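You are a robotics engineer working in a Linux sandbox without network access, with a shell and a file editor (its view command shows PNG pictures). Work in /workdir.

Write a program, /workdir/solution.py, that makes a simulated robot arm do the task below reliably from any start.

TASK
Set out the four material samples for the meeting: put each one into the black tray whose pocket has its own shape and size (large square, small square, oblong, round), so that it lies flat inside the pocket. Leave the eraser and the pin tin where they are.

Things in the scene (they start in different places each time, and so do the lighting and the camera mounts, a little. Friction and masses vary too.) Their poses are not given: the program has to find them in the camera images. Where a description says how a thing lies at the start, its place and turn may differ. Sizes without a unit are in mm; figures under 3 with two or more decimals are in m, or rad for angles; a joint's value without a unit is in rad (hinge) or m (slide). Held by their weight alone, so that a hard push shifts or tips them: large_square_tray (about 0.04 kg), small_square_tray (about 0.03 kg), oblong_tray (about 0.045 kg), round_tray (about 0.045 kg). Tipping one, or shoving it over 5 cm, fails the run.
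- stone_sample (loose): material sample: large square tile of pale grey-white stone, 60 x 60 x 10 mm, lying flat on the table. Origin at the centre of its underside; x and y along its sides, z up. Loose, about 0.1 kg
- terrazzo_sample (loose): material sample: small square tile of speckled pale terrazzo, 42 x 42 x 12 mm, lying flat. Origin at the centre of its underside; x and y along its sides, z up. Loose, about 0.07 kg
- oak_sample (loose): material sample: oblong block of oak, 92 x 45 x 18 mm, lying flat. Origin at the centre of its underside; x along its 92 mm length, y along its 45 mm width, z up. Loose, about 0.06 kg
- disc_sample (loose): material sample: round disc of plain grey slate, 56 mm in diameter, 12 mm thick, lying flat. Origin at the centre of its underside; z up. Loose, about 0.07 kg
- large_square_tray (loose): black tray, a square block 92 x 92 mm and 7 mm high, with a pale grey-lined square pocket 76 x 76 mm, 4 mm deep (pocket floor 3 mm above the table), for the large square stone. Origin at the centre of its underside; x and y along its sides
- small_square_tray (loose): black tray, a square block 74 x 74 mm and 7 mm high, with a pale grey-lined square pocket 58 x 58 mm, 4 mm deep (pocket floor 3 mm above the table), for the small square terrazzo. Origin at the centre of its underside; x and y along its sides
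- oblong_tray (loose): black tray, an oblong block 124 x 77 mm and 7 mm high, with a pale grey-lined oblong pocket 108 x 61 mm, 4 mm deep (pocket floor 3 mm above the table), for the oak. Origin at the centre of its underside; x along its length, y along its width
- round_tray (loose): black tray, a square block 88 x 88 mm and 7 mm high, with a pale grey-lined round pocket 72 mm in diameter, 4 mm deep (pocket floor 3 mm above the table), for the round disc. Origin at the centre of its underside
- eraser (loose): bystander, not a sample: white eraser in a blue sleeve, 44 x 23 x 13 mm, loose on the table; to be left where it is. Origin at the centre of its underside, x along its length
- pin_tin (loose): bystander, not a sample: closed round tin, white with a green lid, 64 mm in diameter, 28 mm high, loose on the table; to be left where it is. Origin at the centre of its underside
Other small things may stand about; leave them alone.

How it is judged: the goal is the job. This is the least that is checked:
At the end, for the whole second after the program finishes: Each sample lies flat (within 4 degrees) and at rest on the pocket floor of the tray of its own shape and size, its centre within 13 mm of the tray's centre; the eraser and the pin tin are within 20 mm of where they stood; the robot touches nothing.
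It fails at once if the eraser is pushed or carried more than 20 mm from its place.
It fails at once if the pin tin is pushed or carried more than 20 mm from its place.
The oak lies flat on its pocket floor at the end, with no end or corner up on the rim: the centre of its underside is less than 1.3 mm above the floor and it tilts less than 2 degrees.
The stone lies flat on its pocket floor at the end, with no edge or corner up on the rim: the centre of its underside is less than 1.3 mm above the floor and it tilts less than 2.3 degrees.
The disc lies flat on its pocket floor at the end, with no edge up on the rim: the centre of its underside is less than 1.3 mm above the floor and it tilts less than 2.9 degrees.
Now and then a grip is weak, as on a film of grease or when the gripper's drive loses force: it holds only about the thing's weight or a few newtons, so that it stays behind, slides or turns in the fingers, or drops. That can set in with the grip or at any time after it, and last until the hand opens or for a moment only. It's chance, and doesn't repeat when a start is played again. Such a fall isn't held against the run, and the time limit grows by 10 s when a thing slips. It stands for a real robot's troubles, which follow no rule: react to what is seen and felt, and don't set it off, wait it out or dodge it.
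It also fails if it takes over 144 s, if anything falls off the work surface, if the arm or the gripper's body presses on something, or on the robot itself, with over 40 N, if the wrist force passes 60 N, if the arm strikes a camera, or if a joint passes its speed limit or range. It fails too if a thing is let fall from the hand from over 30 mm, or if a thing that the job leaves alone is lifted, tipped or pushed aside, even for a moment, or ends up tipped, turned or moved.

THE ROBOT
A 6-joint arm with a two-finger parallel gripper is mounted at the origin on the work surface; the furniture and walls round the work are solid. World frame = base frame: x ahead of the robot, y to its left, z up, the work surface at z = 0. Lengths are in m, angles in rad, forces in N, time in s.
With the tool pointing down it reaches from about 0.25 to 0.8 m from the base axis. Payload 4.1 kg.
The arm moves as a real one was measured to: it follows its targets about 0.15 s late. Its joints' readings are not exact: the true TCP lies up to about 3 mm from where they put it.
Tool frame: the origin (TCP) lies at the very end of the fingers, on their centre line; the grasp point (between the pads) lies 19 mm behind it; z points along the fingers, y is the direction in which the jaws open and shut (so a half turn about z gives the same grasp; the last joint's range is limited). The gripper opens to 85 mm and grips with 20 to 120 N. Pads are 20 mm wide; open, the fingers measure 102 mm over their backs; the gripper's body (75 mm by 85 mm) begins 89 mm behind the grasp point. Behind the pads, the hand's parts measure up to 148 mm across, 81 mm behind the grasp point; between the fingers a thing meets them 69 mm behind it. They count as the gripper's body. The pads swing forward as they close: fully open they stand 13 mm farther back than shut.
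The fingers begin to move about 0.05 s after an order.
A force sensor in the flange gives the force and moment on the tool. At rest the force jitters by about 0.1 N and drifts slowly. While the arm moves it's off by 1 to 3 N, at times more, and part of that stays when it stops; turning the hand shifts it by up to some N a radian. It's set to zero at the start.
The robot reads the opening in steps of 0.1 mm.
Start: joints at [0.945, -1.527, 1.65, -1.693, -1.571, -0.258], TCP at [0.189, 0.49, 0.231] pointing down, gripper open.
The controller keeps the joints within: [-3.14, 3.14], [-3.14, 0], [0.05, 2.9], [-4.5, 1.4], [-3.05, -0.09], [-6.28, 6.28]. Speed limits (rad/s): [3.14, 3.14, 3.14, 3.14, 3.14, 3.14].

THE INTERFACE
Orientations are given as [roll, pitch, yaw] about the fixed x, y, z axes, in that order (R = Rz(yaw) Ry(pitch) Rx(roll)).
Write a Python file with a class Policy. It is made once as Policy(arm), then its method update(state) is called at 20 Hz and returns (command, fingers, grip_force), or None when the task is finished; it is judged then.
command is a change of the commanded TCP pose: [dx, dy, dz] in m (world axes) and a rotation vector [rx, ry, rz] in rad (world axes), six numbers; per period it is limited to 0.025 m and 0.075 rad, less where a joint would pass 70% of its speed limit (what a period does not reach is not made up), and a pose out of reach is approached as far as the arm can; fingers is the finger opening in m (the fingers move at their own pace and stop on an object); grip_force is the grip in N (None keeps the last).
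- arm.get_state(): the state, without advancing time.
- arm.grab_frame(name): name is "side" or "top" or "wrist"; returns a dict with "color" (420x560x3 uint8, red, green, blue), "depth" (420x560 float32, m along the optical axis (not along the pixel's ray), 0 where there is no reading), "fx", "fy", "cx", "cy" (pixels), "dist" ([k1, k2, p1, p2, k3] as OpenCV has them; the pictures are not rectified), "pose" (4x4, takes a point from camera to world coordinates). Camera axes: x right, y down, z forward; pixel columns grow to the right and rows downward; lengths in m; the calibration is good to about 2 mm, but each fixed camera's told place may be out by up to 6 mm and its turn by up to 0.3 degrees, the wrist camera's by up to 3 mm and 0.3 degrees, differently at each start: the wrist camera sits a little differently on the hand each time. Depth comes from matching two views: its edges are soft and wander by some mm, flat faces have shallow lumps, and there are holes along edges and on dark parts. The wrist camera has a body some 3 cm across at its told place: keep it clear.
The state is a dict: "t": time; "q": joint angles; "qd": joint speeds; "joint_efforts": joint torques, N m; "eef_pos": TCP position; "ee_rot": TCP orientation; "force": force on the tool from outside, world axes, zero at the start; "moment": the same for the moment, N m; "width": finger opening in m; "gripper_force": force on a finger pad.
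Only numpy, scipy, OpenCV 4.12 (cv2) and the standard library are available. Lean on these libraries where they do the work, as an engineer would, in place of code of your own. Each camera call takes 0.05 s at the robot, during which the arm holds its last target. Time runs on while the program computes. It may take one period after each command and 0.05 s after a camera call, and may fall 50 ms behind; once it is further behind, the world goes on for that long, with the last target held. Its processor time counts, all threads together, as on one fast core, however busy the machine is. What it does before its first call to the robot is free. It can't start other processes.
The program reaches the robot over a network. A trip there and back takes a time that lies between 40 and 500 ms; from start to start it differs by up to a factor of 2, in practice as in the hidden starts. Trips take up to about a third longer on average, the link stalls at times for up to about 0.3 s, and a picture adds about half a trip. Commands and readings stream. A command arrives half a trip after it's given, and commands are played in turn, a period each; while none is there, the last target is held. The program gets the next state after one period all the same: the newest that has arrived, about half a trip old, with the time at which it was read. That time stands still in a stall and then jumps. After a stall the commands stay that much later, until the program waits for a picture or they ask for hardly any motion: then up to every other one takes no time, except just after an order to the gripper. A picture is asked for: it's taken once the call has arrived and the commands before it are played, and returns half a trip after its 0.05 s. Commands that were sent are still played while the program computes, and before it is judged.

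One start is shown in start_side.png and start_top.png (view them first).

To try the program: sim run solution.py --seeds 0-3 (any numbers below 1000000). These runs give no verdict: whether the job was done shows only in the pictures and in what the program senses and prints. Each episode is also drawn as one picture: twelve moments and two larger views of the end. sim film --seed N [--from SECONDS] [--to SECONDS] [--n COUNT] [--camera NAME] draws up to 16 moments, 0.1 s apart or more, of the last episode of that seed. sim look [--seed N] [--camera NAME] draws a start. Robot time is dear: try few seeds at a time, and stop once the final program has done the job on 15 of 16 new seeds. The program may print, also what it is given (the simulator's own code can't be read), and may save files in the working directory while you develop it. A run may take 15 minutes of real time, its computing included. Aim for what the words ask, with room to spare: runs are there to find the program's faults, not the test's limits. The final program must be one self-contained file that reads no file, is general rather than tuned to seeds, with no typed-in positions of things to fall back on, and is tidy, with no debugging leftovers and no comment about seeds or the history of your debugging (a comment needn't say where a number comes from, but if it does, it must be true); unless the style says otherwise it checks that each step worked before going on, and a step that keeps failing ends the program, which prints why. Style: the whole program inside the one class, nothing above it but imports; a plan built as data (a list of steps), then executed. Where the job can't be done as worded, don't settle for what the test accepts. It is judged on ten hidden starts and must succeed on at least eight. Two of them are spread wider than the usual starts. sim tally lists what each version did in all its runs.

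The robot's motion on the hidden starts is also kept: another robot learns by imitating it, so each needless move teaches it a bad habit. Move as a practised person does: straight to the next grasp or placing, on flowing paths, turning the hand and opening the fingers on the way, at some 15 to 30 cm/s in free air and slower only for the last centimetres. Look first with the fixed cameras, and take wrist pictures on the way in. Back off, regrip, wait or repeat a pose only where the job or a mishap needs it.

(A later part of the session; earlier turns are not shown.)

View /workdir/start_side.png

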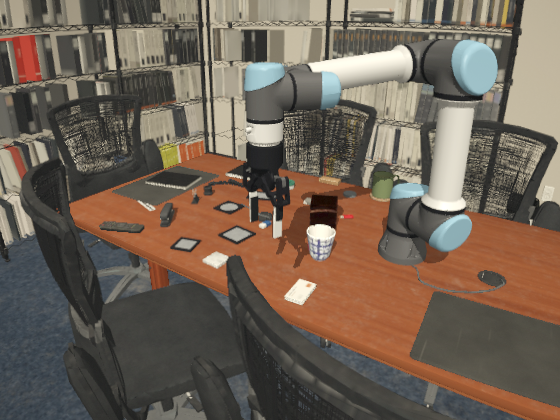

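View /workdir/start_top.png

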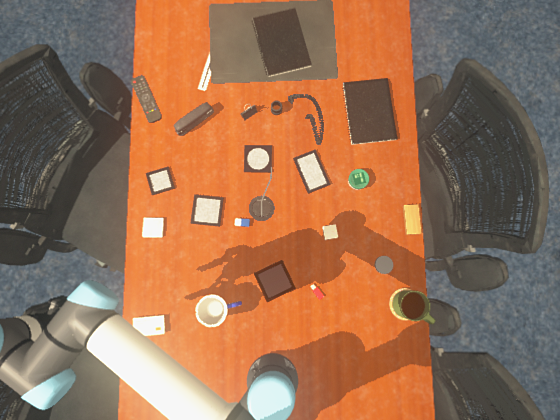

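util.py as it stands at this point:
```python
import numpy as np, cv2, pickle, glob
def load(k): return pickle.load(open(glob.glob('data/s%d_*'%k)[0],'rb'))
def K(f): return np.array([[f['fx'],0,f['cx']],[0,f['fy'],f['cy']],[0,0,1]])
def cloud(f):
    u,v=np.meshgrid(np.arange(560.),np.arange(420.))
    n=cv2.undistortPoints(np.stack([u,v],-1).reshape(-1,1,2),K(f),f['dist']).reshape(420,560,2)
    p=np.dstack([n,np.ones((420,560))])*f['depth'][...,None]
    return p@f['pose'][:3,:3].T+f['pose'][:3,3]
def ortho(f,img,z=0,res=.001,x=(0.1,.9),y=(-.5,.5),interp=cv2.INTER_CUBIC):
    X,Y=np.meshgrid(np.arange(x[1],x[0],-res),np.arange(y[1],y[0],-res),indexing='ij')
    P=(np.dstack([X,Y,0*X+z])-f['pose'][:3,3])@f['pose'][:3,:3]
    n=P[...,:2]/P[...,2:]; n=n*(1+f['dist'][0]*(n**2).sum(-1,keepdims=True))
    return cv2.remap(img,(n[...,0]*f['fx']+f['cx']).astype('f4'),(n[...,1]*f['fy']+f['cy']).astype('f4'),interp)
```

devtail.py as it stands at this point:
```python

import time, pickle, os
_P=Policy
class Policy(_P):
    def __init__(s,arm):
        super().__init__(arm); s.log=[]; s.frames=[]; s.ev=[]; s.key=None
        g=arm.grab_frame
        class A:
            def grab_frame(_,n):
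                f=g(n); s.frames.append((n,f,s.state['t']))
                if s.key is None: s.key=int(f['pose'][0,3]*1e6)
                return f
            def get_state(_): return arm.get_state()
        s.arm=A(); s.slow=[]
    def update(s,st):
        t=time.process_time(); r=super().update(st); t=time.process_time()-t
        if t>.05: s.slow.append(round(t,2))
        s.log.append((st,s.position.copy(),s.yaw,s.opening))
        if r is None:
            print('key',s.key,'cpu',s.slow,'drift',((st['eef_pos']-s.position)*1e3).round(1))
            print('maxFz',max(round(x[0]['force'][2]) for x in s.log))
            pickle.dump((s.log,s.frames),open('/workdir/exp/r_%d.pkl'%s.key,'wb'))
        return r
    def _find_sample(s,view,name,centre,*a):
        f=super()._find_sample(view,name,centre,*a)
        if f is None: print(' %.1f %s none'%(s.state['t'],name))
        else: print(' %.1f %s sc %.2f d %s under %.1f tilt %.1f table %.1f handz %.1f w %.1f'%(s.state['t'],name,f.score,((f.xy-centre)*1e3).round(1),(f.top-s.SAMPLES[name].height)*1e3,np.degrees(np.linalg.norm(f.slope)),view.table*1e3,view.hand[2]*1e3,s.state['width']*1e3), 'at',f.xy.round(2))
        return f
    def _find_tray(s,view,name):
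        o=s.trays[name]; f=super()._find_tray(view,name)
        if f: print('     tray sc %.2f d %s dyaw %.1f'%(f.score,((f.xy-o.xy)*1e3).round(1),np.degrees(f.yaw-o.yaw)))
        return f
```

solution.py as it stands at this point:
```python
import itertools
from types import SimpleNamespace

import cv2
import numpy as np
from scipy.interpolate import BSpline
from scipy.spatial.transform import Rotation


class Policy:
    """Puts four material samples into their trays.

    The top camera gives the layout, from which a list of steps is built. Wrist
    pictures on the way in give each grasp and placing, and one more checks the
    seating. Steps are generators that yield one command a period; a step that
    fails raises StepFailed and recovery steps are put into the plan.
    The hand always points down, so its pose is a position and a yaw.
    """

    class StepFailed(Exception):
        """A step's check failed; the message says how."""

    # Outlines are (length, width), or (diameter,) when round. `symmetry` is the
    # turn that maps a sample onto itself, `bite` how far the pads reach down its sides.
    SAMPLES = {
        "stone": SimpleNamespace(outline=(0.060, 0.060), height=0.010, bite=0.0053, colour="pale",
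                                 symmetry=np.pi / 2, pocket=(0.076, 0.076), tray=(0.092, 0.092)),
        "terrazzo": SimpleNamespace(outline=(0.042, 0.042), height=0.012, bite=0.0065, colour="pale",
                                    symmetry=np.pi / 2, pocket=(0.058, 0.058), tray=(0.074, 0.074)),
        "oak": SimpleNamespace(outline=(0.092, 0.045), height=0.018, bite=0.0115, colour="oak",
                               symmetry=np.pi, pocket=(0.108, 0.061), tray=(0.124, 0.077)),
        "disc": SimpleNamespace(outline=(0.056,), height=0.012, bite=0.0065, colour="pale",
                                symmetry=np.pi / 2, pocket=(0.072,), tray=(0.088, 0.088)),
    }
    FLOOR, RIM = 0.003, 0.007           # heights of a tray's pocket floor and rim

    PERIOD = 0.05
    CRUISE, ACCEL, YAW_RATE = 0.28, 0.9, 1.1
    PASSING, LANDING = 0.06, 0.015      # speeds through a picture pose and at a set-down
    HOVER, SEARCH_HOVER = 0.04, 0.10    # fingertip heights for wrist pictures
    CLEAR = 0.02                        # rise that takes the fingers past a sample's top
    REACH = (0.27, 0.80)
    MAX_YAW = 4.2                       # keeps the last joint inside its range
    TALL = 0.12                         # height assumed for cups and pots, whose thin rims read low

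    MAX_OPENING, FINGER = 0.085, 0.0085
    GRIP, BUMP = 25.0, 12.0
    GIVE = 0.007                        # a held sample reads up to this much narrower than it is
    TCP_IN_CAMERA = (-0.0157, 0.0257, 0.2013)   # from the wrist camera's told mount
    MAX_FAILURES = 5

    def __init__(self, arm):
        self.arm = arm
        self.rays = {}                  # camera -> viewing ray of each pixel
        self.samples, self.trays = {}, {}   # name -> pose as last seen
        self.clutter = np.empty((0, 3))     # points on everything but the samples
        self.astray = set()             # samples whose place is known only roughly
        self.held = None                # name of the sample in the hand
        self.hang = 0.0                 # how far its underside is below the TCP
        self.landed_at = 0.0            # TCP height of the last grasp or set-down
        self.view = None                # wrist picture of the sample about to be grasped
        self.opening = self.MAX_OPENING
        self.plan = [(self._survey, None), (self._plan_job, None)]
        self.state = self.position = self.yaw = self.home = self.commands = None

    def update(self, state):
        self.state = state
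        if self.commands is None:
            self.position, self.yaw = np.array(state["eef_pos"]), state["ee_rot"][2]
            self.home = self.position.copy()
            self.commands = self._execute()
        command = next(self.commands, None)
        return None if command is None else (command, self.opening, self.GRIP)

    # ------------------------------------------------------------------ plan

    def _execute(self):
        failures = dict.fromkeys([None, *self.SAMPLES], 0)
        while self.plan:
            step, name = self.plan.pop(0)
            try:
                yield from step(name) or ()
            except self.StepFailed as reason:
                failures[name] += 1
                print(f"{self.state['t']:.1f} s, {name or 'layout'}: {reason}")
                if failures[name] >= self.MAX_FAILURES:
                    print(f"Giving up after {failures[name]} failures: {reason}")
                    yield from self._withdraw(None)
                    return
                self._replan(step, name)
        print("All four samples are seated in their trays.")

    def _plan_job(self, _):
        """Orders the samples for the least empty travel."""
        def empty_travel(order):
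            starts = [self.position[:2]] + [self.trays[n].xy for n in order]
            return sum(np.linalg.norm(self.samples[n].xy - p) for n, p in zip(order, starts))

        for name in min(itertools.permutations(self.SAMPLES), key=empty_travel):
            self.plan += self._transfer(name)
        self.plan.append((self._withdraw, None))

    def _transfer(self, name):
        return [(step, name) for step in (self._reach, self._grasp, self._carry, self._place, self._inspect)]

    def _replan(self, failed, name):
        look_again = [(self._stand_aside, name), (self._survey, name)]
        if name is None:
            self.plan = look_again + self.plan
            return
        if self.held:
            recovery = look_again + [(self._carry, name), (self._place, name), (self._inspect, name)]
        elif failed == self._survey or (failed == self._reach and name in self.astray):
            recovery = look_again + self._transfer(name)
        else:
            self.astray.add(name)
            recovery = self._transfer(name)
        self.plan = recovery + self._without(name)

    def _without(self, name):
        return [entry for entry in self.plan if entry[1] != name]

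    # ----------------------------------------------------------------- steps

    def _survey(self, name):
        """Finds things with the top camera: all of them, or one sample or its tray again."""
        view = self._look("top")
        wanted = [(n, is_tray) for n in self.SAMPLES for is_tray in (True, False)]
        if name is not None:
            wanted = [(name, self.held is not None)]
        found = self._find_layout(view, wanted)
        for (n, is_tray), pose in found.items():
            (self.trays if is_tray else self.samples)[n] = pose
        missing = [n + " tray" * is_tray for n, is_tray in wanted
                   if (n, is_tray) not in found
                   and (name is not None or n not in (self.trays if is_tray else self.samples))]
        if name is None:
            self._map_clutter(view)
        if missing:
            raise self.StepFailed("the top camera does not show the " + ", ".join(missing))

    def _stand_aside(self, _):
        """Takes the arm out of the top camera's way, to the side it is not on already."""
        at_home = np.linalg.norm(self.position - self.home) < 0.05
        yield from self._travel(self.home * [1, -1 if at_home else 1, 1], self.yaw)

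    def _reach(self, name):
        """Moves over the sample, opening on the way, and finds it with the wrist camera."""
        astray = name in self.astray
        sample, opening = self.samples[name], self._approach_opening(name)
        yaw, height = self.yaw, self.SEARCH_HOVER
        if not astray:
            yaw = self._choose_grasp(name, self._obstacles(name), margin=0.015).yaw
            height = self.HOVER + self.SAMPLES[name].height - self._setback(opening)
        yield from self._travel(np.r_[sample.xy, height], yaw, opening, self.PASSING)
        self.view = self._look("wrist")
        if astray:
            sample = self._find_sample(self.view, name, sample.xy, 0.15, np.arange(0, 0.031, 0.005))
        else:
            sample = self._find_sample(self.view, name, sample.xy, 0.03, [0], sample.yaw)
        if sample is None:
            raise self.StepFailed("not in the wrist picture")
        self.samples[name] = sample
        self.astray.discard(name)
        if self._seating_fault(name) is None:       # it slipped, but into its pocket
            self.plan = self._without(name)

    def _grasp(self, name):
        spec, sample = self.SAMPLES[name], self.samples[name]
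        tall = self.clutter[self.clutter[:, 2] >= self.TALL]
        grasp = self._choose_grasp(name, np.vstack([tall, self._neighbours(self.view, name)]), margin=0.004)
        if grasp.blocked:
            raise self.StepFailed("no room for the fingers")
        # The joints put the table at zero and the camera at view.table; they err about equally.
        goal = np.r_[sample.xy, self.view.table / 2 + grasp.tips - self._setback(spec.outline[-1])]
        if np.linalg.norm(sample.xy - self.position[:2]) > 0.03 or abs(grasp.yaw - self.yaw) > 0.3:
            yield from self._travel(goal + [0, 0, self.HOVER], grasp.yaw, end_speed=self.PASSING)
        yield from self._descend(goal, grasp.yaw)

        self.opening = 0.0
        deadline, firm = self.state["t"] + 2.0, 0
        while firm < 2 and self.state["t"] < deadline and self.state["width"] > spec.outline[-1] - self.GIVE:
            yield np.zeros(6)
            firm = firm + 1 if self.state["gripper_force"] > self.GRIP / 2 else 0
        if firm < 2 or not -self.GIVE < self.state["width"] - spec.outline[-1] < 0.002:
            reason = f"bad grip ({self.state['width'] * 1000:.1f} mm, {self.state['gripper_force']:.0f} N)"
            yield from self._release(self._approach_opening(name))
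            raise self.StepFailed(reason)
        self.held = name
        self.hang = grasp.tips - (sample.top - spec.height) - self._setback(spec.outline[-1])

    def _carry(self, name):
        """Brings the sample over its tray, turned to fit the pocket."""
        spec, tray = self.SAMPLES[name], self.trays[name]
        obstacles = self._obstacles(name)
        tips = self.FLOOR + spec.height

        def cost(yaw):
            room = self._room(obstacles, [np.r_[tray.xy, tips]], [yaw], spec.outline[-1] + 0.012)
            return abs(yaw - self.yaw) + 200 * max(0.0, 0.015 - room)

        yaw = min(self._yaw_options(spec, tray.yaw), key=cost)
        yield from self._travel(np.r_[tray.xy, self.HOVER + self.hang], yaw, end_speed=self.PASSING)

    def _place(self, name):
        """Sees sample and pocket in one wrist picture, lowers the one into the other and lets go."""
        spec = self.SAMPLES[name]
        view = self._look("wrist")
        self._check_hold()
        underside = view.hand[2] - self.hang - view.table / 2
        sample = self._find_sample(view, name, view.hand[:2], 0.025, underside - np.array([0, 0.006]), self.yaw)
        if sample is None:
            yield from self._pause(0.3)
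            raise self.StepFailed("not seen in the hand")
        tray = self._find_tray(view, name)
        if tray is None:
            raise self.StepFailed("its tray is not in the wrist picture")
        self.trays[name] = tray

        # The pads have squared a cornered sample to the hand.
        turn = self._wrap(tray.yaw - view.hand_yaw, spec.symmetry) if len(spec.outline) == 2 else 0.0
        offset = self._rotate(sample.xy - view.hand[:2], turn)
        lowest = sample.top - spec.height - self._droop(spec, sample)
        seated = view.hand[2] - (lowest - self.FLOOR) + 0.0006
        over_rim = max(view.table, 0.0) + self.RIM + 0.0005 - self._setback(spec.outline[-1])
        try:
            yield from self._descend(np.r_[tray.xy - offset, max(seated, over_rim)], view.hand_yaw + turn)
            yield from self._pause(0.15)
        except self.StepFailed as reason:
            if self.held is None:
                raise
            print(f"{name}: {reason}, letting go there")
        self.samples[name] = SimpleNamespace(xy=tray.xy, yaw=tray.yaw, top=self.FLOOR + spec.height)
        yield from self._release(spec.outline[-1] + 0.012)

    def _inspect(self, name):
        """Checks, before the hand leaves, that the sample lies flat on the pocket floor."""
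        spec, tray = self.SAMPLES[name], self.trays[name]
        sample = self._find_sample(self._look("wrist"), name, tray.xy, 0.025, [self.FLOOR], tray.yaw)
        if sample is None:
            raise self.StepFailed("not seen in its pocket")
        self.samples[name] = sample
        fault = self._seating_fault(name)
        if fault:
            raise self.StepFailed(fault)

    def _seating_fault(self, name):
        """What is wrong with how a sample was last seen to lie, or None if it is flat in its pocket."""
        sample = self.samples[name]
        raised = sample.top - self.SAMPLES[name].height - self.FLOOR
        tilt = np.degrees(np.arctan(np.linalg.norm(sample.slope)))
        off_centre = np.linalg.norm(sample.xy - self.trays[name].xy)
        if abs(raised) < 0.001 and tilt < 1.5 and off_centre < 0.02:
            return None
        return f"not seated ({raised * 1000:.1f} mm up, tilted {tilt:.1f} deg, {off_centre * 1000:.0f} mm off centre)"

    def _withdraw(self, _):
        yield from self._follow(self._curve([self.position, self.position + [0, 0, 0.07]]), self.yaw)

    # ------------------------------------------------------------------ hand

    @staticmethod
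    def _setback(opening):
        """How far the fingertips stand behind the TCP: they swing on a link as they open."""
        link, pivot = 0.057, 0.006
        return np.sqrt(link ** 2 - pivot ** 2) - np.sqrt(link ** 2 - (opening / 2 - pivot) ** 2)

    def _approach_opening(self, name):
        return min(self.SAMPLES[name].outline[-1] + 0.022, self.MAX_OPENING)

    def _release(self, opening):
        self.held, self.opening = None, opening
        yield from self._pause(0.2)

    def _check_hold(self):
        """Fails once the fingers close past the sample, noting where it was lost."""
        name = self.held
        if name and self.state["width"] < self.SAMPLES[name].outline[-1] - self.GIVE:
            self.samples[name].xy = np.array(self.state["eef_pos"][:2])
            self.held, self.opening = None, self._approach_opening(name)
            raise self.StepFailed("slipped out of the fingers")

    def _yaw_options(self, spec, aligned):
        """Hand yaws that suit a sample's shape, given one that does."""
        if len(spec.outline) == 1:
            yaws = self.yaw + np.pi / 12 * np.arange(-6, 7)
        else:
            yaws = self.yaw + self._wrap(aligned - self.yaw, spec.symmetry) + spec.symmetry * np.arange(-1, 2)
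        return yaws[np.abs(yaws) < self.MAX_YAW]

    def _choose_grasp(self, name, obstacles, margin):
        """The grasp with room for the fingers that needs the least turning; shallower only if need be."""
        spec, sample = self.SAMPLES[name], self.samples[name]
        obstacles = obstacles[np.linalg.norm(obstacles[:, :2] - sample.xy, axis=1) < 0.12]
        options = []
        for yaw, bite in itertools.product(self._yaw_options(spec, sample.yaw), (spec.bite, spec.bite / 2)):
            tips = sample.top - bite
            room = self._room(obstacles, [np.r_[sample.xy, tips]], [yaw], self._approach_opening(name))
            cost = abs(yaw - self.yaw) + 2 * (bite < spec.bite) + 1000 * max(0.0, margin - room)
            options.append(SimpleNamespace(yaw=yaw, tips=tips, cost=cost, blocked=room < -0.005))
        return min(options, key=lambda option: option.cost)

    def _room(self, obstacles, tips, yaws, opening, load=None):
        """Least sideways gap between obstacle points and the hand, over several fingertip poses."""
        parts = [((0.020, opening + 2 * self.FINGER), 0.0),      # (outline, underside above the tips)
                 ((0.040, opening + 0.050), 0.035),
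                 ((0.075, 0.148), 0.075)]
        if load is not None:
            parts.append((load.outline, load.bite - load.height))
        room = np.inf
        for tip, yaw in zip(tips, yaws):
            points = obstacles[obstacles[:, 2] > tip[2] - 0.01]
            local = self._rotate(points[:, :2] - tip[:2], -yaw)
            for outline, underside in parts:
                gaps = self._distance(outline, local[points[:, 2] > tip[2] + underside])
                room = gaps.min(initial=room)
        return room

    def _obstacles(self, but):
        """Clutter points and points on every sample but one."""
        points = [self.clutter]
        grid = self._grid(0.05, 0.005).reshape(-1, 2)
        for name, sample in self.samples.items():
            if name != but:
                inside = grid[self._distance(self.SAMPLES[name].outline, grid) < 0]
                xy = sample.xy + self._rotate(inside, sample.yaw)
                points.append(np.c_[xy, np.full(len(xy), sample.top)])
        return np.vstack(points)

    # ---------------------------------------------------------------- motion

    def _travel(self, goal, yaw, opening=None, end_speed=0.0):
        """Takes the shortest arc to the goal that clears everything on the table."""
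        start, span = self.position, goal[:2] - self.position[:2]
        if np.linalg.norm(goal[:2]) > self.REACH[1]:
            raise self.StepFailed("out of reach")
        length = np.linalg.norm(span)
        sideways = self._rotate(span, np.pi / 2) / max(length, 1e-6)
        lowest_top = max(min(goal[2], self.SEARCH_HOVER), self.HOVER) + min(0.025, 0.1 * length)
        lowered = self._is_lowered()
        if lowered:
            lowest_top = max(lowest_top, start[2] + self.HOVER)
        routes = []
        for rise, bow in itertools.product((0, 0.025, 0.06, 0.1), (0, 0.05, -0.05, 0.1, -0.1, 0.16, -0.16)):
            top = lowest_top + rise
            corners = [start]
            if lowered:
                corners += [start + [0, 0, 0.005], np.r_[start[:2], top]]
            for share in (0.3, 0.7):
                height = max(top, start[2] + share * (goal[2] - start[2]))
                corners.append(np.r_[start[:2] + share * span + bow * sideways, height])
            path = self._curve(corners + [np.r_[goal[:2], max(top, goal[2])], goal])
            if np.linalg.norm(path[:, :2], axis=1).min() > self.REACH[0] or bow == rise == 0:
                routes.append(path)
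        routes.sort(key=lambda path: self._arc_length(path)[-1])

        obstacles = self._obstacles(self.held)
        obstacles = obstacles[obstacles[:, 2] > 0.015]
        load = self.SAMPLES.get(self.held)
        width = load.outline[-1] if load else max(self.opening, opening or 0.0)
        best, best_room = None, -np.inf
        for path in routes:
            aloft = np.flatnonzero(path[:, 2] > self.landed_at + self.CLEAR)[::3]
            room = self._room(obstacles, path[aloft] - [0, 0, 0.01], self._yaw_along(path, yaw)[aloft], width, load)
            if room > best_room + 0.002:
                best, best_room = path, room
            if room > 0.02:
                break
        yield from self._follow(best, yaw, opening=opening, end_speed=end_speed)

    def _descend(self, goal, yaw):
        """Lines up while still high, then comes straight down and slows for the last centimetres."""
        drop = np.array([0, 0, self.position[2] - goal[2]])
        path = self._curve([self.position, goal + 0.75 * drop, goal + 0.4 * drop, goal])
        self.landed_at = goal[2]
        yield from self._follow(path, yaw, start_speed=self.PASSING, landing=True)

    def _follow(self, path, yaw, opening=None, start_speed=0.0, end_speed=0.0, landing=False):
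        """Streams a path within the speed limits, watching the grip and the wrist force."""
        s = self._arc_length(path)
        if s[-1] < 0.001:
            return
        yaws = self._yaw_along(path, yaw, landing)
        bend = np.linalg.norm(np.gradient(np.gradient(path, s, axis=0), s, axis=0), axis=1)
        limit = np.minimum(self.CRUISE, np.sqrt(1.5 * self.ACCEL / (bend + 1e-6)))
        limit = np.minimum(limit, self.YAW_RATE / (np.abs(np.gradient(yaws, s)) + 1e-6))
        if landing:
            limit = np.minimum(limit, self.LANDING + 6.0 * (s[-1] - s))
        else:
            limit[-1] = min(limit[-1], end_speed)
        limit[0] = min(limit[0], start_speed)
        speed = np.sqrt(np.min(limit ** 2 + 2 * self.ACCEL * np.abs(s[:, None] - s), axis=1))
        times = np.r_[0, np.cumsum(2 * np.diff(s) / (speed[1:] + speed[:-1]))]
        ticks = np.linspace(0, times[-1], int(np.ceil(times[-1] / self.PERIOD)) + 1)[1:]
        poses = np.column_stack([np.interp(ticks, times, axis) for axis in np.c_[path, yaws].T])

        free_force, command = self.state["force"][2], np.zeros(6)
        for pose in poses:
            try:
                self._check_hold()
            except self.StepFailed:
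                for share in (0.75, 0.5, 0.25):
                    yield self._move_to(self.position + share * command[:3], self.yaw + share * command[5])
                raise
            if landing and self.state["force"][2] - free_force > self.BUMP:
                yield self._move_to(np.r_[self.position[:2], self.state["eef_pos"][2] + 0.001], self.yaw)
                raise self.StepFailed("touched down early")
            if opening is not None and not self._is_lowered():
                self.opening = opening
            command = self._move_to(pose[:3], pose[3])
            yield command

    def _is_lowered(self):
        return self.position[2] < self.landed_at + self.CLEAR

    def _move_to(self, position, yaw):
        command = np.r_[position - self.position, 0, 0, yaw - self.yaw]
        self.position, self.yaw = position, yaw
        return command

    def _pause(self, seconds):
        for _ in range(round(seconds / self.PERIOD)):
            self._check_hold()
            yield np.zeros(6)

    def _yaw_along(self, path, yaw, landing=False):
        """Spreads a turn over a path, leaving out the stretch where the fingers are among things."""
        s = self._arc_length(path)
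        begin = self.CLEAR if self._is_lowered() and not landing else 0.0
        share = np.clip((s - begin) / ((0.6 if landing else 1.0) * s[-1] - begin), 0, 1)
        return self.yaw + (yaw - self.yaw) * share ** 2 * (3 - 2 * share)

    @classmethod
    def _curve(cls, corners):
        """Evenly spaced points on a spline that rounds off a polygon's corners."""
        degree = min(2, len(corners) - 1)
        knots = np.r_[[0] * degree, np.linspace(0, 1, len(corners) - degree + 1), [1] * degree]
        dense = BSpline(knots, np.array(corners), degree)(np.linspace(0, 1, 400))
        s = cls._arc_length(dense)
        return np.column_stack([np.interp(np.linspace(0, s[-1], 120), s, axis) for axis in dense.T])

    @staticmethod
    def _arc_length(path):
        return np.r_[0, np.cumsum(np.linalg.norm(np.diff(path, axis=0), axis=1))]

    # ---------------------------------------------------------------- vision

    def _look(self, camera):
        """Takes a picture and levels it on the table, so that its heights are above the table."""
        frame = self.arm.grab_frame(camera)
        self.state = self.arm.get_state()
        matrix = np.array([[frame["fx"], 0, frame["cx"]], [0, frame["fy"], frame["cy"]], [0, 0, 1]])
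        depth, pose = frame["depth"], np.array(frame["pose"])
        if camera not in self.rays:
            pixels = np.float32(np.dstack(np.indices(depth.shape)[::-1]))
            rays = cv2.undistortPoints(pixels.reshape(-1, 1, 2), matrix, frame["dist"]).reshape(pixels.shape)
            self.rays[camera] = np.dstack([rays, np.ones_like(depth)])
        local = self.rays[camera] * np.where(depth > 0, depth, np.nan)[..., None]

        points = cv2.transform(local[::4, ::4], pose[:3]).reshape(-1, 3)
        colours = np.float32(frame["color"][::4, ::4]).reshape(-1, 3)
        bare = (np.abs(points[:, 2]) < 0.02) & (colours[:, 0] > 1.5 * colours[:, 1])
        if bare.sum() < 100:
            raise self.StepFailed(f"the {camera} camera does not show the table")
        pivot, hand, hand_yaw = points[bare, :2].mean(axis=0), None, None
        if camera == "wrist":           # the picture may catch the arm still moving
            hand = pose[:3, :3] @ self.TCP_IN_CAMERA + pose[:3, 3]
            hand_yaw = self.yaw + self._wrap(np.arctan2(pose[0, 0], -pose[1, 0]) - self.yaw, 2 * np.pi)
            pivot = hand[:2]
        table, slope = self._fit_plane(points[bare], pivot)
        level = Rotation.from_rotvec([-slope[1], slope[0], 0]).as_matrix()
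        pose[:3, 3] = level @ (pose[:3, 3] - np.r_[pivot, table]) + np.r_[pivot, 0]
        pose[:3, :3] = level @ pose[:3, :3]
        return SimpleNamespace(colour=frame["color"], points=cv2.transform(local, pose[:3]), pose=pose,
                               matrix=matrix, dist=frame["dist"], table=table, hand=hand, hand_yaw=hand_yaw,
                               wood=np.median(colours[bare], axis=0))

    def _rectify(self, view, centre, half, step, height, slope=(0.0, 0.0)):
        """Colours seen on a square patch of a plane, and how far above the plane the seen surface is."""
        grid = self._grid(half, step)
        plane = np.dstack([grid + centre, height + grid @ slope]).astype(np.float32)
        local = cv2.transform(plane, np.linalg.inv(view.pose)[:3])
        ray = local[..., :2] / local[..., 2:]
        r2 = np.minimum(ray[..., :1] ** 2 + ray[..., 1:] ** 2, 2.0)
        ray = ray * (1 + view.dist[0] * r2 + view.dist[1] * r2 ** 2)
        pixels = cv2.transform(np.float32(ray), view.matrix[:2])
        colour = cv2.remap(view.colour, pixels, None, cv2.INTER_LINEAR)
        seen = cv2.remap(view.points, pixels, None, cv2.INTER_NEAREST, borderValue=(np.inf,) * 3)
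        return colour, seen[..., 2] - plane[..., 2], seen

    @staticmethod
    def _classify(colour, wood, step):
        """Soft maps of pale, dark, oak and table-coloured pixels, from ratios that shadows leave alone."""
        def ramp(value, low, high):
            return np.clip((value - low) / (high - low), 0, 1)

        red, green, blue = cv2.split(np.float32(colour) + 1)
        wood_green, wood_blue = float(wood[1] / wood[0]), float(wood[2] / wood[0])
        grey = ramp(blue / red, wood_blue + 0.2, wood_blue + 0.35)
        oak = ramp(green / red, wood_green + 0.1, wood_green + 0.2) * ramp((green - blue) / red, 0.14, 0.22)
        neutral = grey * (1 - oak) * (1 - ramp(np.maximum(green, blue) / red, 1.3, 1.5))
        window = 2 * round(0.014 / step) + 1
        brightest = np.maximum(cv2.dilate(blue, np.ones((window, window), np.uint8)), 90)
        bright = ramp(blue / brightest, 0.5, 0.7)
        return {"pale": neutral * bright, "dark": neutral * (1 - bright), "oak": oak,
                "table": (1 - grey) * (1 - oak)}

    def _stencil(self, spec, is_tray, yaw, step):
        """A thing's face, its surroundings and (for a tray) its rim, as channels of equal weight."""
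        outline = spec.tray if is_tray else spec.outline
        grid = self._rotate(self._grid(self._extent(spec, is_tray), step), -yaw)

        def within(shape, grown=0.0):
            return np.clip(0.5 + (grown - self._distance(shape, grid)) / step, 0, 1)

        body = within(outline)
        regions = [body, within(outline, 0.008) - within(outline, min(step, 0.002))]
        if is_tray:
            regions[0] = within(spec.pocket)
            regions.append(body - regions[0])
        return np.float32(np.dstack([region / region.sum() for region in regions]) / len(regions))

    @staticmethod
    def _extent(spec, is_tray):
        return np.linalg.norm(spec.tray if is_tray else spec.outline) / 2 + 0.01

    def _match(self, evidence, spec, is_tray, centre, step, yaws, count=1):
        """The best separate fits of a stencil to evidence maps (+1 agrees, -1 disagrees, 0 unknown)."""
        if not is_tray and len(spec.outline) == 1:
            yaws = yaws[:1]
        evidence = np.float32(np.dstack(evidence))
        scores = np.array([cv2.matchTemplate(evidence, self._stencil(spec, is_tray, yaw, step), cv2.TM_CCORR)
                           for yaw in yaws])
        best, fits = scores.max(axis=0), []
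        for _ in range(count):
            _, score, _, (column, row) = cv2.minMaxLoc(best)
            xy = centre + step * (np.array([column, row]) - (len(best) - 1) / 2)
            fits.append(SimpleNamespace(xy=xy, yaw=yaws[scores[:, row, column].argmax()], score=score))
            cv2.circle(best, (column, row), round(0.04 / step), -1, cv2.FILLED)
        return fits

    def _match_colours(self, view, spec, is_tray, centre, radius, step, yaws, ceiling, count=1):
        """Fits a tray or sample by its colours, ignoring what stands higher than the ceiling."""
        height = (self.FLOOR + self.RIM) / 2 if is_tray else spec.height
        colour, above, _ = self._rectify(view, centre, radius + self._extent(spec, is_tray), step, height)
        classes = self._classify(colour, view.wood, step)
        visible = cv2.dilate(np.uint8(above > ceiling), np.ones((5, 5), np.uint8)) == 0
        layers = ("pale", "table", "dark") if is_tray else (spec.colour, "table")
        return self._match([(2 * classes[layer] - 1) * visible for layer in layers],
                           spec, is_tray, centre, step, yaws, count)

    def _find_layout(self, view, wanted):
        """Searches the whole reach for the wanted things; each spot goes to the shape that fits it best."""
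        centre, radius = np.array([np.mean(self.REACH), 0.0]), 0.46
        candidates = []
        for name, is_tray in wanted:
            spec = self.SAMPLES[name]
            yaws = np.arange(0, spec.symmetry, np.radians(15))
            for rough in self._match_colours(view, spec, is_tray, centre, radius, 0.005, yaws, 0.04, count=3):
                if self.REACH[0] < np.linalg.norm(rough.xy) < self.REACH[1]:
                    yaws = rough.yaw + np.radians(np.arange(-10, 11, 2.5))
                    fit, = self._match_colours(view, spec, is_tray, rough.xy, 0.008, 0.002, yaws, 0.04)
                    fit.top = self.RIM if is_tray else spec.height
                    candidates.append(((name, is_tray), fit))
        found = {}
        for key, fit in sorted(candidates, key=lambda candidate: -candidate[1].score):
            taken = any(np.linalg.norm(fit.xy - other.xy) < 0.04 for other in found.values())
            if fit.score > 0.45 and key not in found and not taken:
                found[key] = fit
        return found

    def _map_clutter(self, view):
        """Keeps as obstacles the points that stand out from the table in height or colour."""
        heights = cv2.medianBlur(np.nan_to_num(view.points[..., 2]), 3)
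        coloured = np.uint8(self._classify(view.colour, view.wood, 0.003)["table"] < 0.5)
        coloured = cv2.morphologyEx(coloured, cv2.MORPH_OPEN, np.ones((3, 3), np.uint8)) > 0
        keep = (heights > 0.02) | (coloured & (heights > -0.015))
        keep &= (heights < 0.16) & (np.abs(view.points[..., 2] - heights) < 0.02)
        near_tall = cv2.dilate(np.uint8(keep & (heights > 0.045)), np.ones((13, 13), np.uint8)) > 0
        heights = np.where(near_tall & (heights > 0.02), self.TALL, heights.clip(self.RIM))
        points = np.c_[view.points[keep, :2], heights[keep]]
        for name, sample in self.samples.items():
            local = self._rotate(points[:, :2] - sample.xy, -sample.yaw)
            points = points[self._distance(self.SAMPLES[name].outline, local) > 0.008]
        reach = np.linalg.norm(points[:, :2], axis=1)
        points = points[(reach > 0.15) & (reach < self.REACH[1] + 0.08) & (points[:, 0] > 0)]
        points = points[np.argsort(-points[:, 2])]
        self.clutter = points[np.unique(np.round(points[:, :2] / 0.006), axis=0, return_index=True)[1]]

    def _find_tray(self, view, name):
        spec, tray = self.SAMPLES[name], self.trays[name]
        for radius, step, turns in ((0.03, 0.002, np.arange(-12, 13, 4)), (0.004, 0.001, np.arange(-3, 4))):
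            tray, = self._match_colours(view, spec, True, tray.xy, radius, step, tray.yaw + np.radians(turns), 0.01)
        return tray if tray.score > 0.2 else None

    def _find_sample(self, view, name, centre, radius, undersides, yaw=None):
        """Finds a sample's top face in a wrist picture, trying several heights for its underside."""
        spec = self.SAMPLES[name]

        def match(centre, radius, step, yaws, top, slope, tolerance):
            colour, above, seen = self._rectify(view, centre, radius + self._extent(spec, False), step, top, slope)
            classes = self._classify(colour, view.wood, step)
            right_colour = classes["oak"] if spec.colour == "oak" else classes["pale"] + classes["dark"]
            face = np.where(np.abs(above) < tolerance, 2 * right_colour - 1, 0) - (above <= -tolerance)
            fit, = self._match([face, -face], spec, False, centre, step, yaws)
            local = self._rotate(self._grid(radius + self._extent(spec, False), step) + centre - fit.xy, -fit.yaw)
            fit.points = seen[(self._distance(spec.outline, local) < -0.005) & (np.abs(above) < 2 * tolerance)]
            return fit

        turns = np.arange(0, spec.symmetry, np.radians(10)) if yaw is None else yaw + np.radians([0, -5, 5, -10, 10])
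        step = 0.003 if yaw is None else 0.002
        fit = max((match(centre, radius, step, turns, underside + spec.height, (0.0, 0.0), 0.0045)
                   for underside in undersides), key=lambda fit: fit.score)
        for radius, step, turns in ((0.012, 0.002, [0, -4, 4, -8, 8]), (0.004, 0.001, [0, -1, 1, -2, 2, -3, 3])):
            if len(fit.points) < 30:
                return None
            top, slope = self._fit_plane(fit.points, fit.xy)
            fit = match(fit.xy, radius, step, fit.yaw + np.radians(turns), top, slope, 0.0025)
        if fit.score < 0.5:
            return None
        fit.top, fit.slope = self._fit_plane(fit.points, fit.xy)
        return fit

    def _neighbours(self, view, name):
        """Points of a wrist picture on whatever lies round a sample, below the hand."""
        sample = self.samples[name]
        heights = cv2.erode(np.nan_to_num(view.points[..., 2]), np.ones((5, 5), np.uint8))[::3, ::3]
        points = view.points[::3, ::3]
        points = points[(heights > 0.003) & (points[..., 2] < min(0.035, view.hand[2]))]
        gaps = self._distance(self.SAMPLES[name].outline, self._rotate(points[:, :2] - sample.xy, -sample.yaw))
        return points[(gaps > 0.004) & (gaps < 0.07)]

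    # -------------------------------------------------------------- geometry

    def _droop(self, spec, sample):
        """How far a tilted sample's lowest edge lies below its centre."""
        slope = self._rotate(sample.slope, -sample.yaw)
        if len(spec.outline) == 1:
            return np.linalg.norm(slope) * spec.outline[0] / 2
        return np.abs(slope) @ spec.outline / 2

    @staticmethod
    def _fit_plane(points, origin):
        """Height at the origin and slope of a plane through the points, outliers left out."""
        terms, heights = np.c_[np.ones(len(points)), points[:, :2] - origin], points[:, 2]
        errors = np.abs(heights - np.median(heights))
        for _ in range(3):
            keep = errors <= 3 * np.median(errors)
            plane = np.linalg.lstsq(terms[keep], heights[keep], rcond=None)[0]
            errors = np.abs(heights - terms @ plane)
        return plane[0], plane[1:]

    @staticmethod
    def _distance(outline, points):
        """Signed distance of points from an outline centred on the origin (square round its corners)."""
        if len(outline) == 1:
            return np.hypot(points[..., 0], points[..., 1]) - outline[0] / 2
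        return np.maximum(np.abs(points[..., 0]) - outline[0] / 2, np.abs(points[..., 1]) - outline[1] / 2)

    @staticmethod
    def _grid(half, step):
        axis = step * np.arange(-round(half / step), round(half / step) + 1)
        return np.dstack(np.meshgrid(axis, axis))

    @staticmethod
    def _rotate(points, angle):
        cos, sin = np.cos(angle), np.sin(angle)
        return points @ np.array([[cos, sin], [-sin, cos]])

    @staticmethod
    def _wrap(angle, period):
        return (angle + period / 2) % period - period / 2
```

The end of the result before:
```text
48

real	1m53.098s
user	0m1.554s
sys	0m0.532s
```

```bash
cd /workdir; python3 - <<'E'
s=open('solution.py').read()
def rep(a,b):
    global s
    assert s.count(a)==1,(a,s.count(a)); s=s.replace(a,b)
def between(a,b,new):
    global s
    i=s.index(a);j=s.index(b,i);s=s[:i]+new+s[j:]
rep("bite=0.0053","bite=0.0048");rep("bite=0.0115","bite=0.0100")
s=s.replace("bite=0.0065","bite=0.0062")
rep("HOVER, SEARCH_HOVER = 0.04, 0.10","HOVER, SEARCH_HOVER = 0.04, 0.07")
between("    def _grasp(self","    def _carry(self",'''    def _grasp(self, name):
        spec, sample = self.SAMPLES[name], self.samples[name]
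        tall = self.clutter[self.clutter[:, 2] >= self.TALL]
        grasp = self._choose_grasp(name, np.vstack([tall, self._neighbours(self.view, name)]), margin=0.004)
        if grasp.blocked:
            raise self.StepFailed("no room for the fingers")
        across = spec.outline[-1]
        goal = np.r_[sample.xy, self.view.table + grasp.tips - self._setback(across)]
        if np.linalg.norm(sample.xy - self.position[:2]) > 0.03 or abs(grasp.yaw - self.yaw) > 0.3:
            yield from self._travel(goal + [0, 0, self.HOVER], grasp.yaw, end_speed=self.PASSING)
        if (yield from self._descend(goal, grasp.yaw)):
            raise self.StepFailed("the fingers touched something on the way down")

        self.opening = across - 2 * self.GIVE
        deadline = self.state["t"] + 1.5
        while self._grip_is_weak() and self.state["width"] > across - self.GIVE and self.state["t"] < deadline:
            yield np.zeros(6)
        yield np.zeros(6)
        if self._grip_is_weak() or not -self.GIVE < self.state["width"] - across < 0.002:
            reason = f"bad grip ({self.state['width'] * 1000:.1f} mm, {self.state['gripper_force']:.0f} N)"
            yield from self._release(self._approach_opening(name))
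            raise self.StepFailed(reason)
        self.held = name
        self.hang = grasp.tips - (sample.top - spec.height) - self._setback(across)

''')
between("    def _place(self","    def _inspect(self",'''    def _place(self, name):
        """Sees sample and pocket in one wrist picture, lowers the one into the other and lets go."""
        spec = self.SAMPLES[name]
        view = self._look("wrist")
        self._check_hold()
        tray = self._find_tray(view, name)
        if tray is None:
            raise self.StepFailed("its tray is not in the wrist picture")
        self.trays[name] = tray
        underside = view.hand[2] - self.hang - view.table
        sample = self._find_sample(view, name, view.hand[:2], 0.025, [underside, underside - 0.006], self.yaw)
        if sample is None:
            print(f"{name}: felt but not seen in the hand, so lowering it with room to spare")
            centre, lowest = view.hand[:2], underside - 0.012
        else:
            centre, lowest = sample.xy, sample.top - spec.height - self._droop(spec, sample)

        # The pads have squared a cornered sample to the hand.
        turn = self._wrap(tray.yaw - view.hand_yaw, spec.symmetry) if len(spec.outline) == 2 else 0.0
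        seated = view.hand[2] - (lowest - self.FLOOR) + 0.0005
        tips_over_rim = view.table + self.RIM + 0.0012 - self._setback(spec.outline[-1])
        goal = np.r_[tray.xy - self._rotate(centre - view.hand[:2], turn), max(seated, tips_over_rim)]
        trouble = yield from self._descend(goal, view.hand_yaw + turn, watch_grip=True)
        if trouble:
            print(f"{name}: {trouble} while lowering, letting go early")
        if trouble == "weak grip":      # should it fall, the fingers must not land on it
            yield from self._descend(goal + [0, 0, spec.bite + 0.005], view.hand_yaw + turn)
        yield from self._pause(0.15)
        self.samples[name] = SimpleNamespace(xy=tray.xy, yaw=tray.yaw, top=self.FLOOR + spec.height)
        yield from self._release(spec.outline[-1] + 0.012)

''')
rep('''    def _check_hold(self):
        """Fails once the fingers close past the sample, noting where it was lost."""
        name = self.held
        if name and self.state["width"] < self.SAMPLES[name].outline[-1] - self.GIVE:
''','''    def _grip_is_weak(self):
        return self.state["gripper_force"] < self.GRIP / 2

    def _has_dropped(self):
        return self.held is not None and self.state["width"] < self.SAMPLES[self.held].outline[-1] - self.GIVE

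    def _check_hold(self):
        """Fails if the fingers have closed past the sample, noting where it was lost."""
        if self._has_dropped():
            name = self.held
''')
rep('''        yield from self._follow(best, yaw, opening=opening, end_speed=end_speed)
''','''        command = np.zeros(6)
        for position, heading in self._timed(best, yaw, end_speed=end_speed):
            if self._has_dropped():
                for share in (0.75, 0.5, 0.25):
                    yield self._move_to(self.position + share * command[:3], self.yaw + share * command[5])
            self._check_hold()
            if opening is not None and not self._is_lowered():
                self.opening = opening
            command = self._move_to(position, heading)
            yield command
''')
between("    def _descend(self","        bend = ",'''    def _descend(self, goal, yaw, watch_grip=False):
        """Lines up while still high, then comes straight down. Returns what cut it short, if anything."""
        drop = np.array([0, 0, self.position[2] - goal[2]])
        path = self._curve([self.position, goal + 0.75 * drop, goal + 0.4 * drop, goal])
        self.landed_at, free_force = goal[2], self.state["force"][2]
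        for position, heading in self._timed(path, yaw, start_speed=self.PASSING, landing=True):
            if self.state["force"][2] - free_force > self.BUMP:
                self.landed_at = self.state["eef_pos"][2]
                yield self._move_to(np.r_[self.position[:2], self.landed_at + 0.001], self.yaw)
                return "contact"
            if watch_grip and self._grip_is_weak():
                return "weak grip"
            yield self._move_to(position, heading)
        return None

    def _timed(self, path, yaw, start_speed=0.0, end_speed=0.0, landing=False):
        """A (position, yaw) for each period of a run along the path within the speed limits."""
        s = self._arc_length(path)
        if s[-1] < 0.001:
            return []
        yaws = self._yaw_along(path, yaw, landing)
''')
between("\n        free_force, command = ","    def _is_lowered",'''        return [(pose[:3], pose[3]) for pose in poses]

''')
rep('''        for _ in range(round(seconds / self.PERIOD)):
            self._check_hold()
''','''        for _ in range(round(seconds / self.PERIOD)):
''')
rep('''        yield from self._follow(self._curve([self.position, self.position + [0, 0, 0.07]]), self.yaw)
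''','''        for position, yaw in self._timed(self._curve([self.position, self.position + [0, 0, 0.06]]), self.yaw):
            yield self._move_to(position, yaw)
''')
rep("        begin = self.CLEAR if self._is_lowered() and not landing else 0.0\n","        begin = min(self.CLEAR, s[-1] / 2) if self._is_lowered() and not landing else 0.0\n")
rep('''        return SimpleNamespace(colour=frame["color"], points=cv2.transform(local, pose[:3]), pose=pose,
                               matrix=matrix, dist=frame["dist"], table=table, hand=hand, hand_yaw=hand_yaw,
                               wood=np.median(colours[bare], axis=0))
''','''        # By the joints the table is at zero; the camera's figure is the less certain of the two.
        return SimpleNamespace(colour=frame["color"], points=cv2.transform(local, pose[:3]), pose=pose,
                               matrix=matrix, dist=frame["dist"], table=0.3 * table, hand=hand, hand_yaw=hand_yaw,
                               wood=np.median(colours[bare], axis=0))
''')
rep("(colours[:, 0] > 1.5 * colours[:, 1])","(colours[:, 0] > 1.4 * colours[:, 1])")
rep('''            classes = self._classify(colour, view.wood, step)
            right_colour = classes["oak"] if spec.colour == "oak" else classes["pale"] + classes["dark"]
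            face = np.where(np.abs(above) < tolerance, 2 * right_colour - 1, 0) - (above <= -tolerance)
''','''            red, green, blue = cv2.split(np.float32(colour))
            if spec.colour == "oak":
                plausible = (blue < 0.75 * red) & (green < 1.1 * red)
            else:
                plausible = (blue > 0.5 * red) & (np.maximum(green, blue) < 1.4 * red)
            face = np.where(np.abs(above) < tolerance, 2 * plausible - 1, 0) - (above <= -tolerance)
''')
rep("        if fit.score < 0.5:\n","        if fit.score < (0.7 if yaw is None else 0.5):\n")
rep("tray.score > 0.2","tray.score > 0.12")
rep("wood_green + 0.1, wood_green + 0.2)","wood_green + 0.09, wood_green + 0.17)")
open('solution.py','w').write(s)
E
sed -i 's/view.table\*1e3/view.table*1e3\/.3/' devtail.py
cat > t_looks.py <<'E'
from util import *
import sys
from solution import Policy
base=load(0);f0=base['top']
class A:
    def __init__(s,f): s.f=f
    def grab_frame(s,n): return s.f
    def get_state(s): return base['st']
f1=dict(f0);f1['depth']=np.ones((420,560),'f4');P=cloud(f1);t=f0['pose'][2,3];dep=(t/(t-P[...,2])).astype('f4')
ims=[]
for fn in sorted(glob.glob('looks/*.png'))+['start_top.png']:
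    f=dict(f0);f['color']=cv2.imread(fn)[...,::-1].copy();f['depth']=dep
    p=Policy(A(f))
    try: p._survey(None)
    except p.StepFailed as e: print('FAIL',e)
    lo=[(n,t,round(v.score,2)) for D,t in((p.samples,''),(p.trays,'T')) for n,v in D.items() if v.score<.8]
    rr=[np.linalg.norm(v.xy) for D in(p.samples,p.trays) for v in D.values()]
    if lo: print(fn,lo)
    a=ortho(f,f['color'][...,::-1].copy(),res=.0036,x=(.12,.86))
    px=lambda xy:(int((.5-xy[1])/.0036)-6,int((.86-xy[0])/.0036)+4)
    for D,t in((p.samples,0),(p.trays,1)):
        for n,v in D.items(): cv2.putText(a,n[0].upper() if t else n[0],px(v.xy),0,.55,(255,0,0),2)
    cv2.putText(a,fn[6:9],(0,12),0,.45,(255,255,255),1);ims.append(a)
cv2.imwrite('m.png',np.vstack([np.hstack(ims[i*7:i*7+7]) for i in range(7)]))
E
python3 t_looks.py
```

View /workdir/m.png

```text
looks/100.png [('disc', 'T', 0.8)]
looks/101.png [('terrazzo', 'T', 0.78)]
looks/102.png [('disc', 'T', 0.77)]
looks/109.png [('stone', '', 0.74)]
looks/121.png [('oak', 'T', 0.77), ('disc', 'T', 0.75), ('stone', 'T', 0.72)]
looks/125.png [('oak', 'T', 0.74)]
looks/133.png [('stone', '', 0.74)]
looks/134.png [('oak', 'T', 0.79), ('disc', 'T', 0.75)]
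looks/135.png [('disc', 'T', 0.79), ('terrazzo', 'T', 0.77), ('stone', 'T', 0.77)]
looks/138.png [('stone', 'T', 0.77)]
looks/139.png [('stone', 'T', 0.8)]
looks/145.png [('oak', 'T', 0.78)]
FAIL the top camera does not show the terrazzo
```

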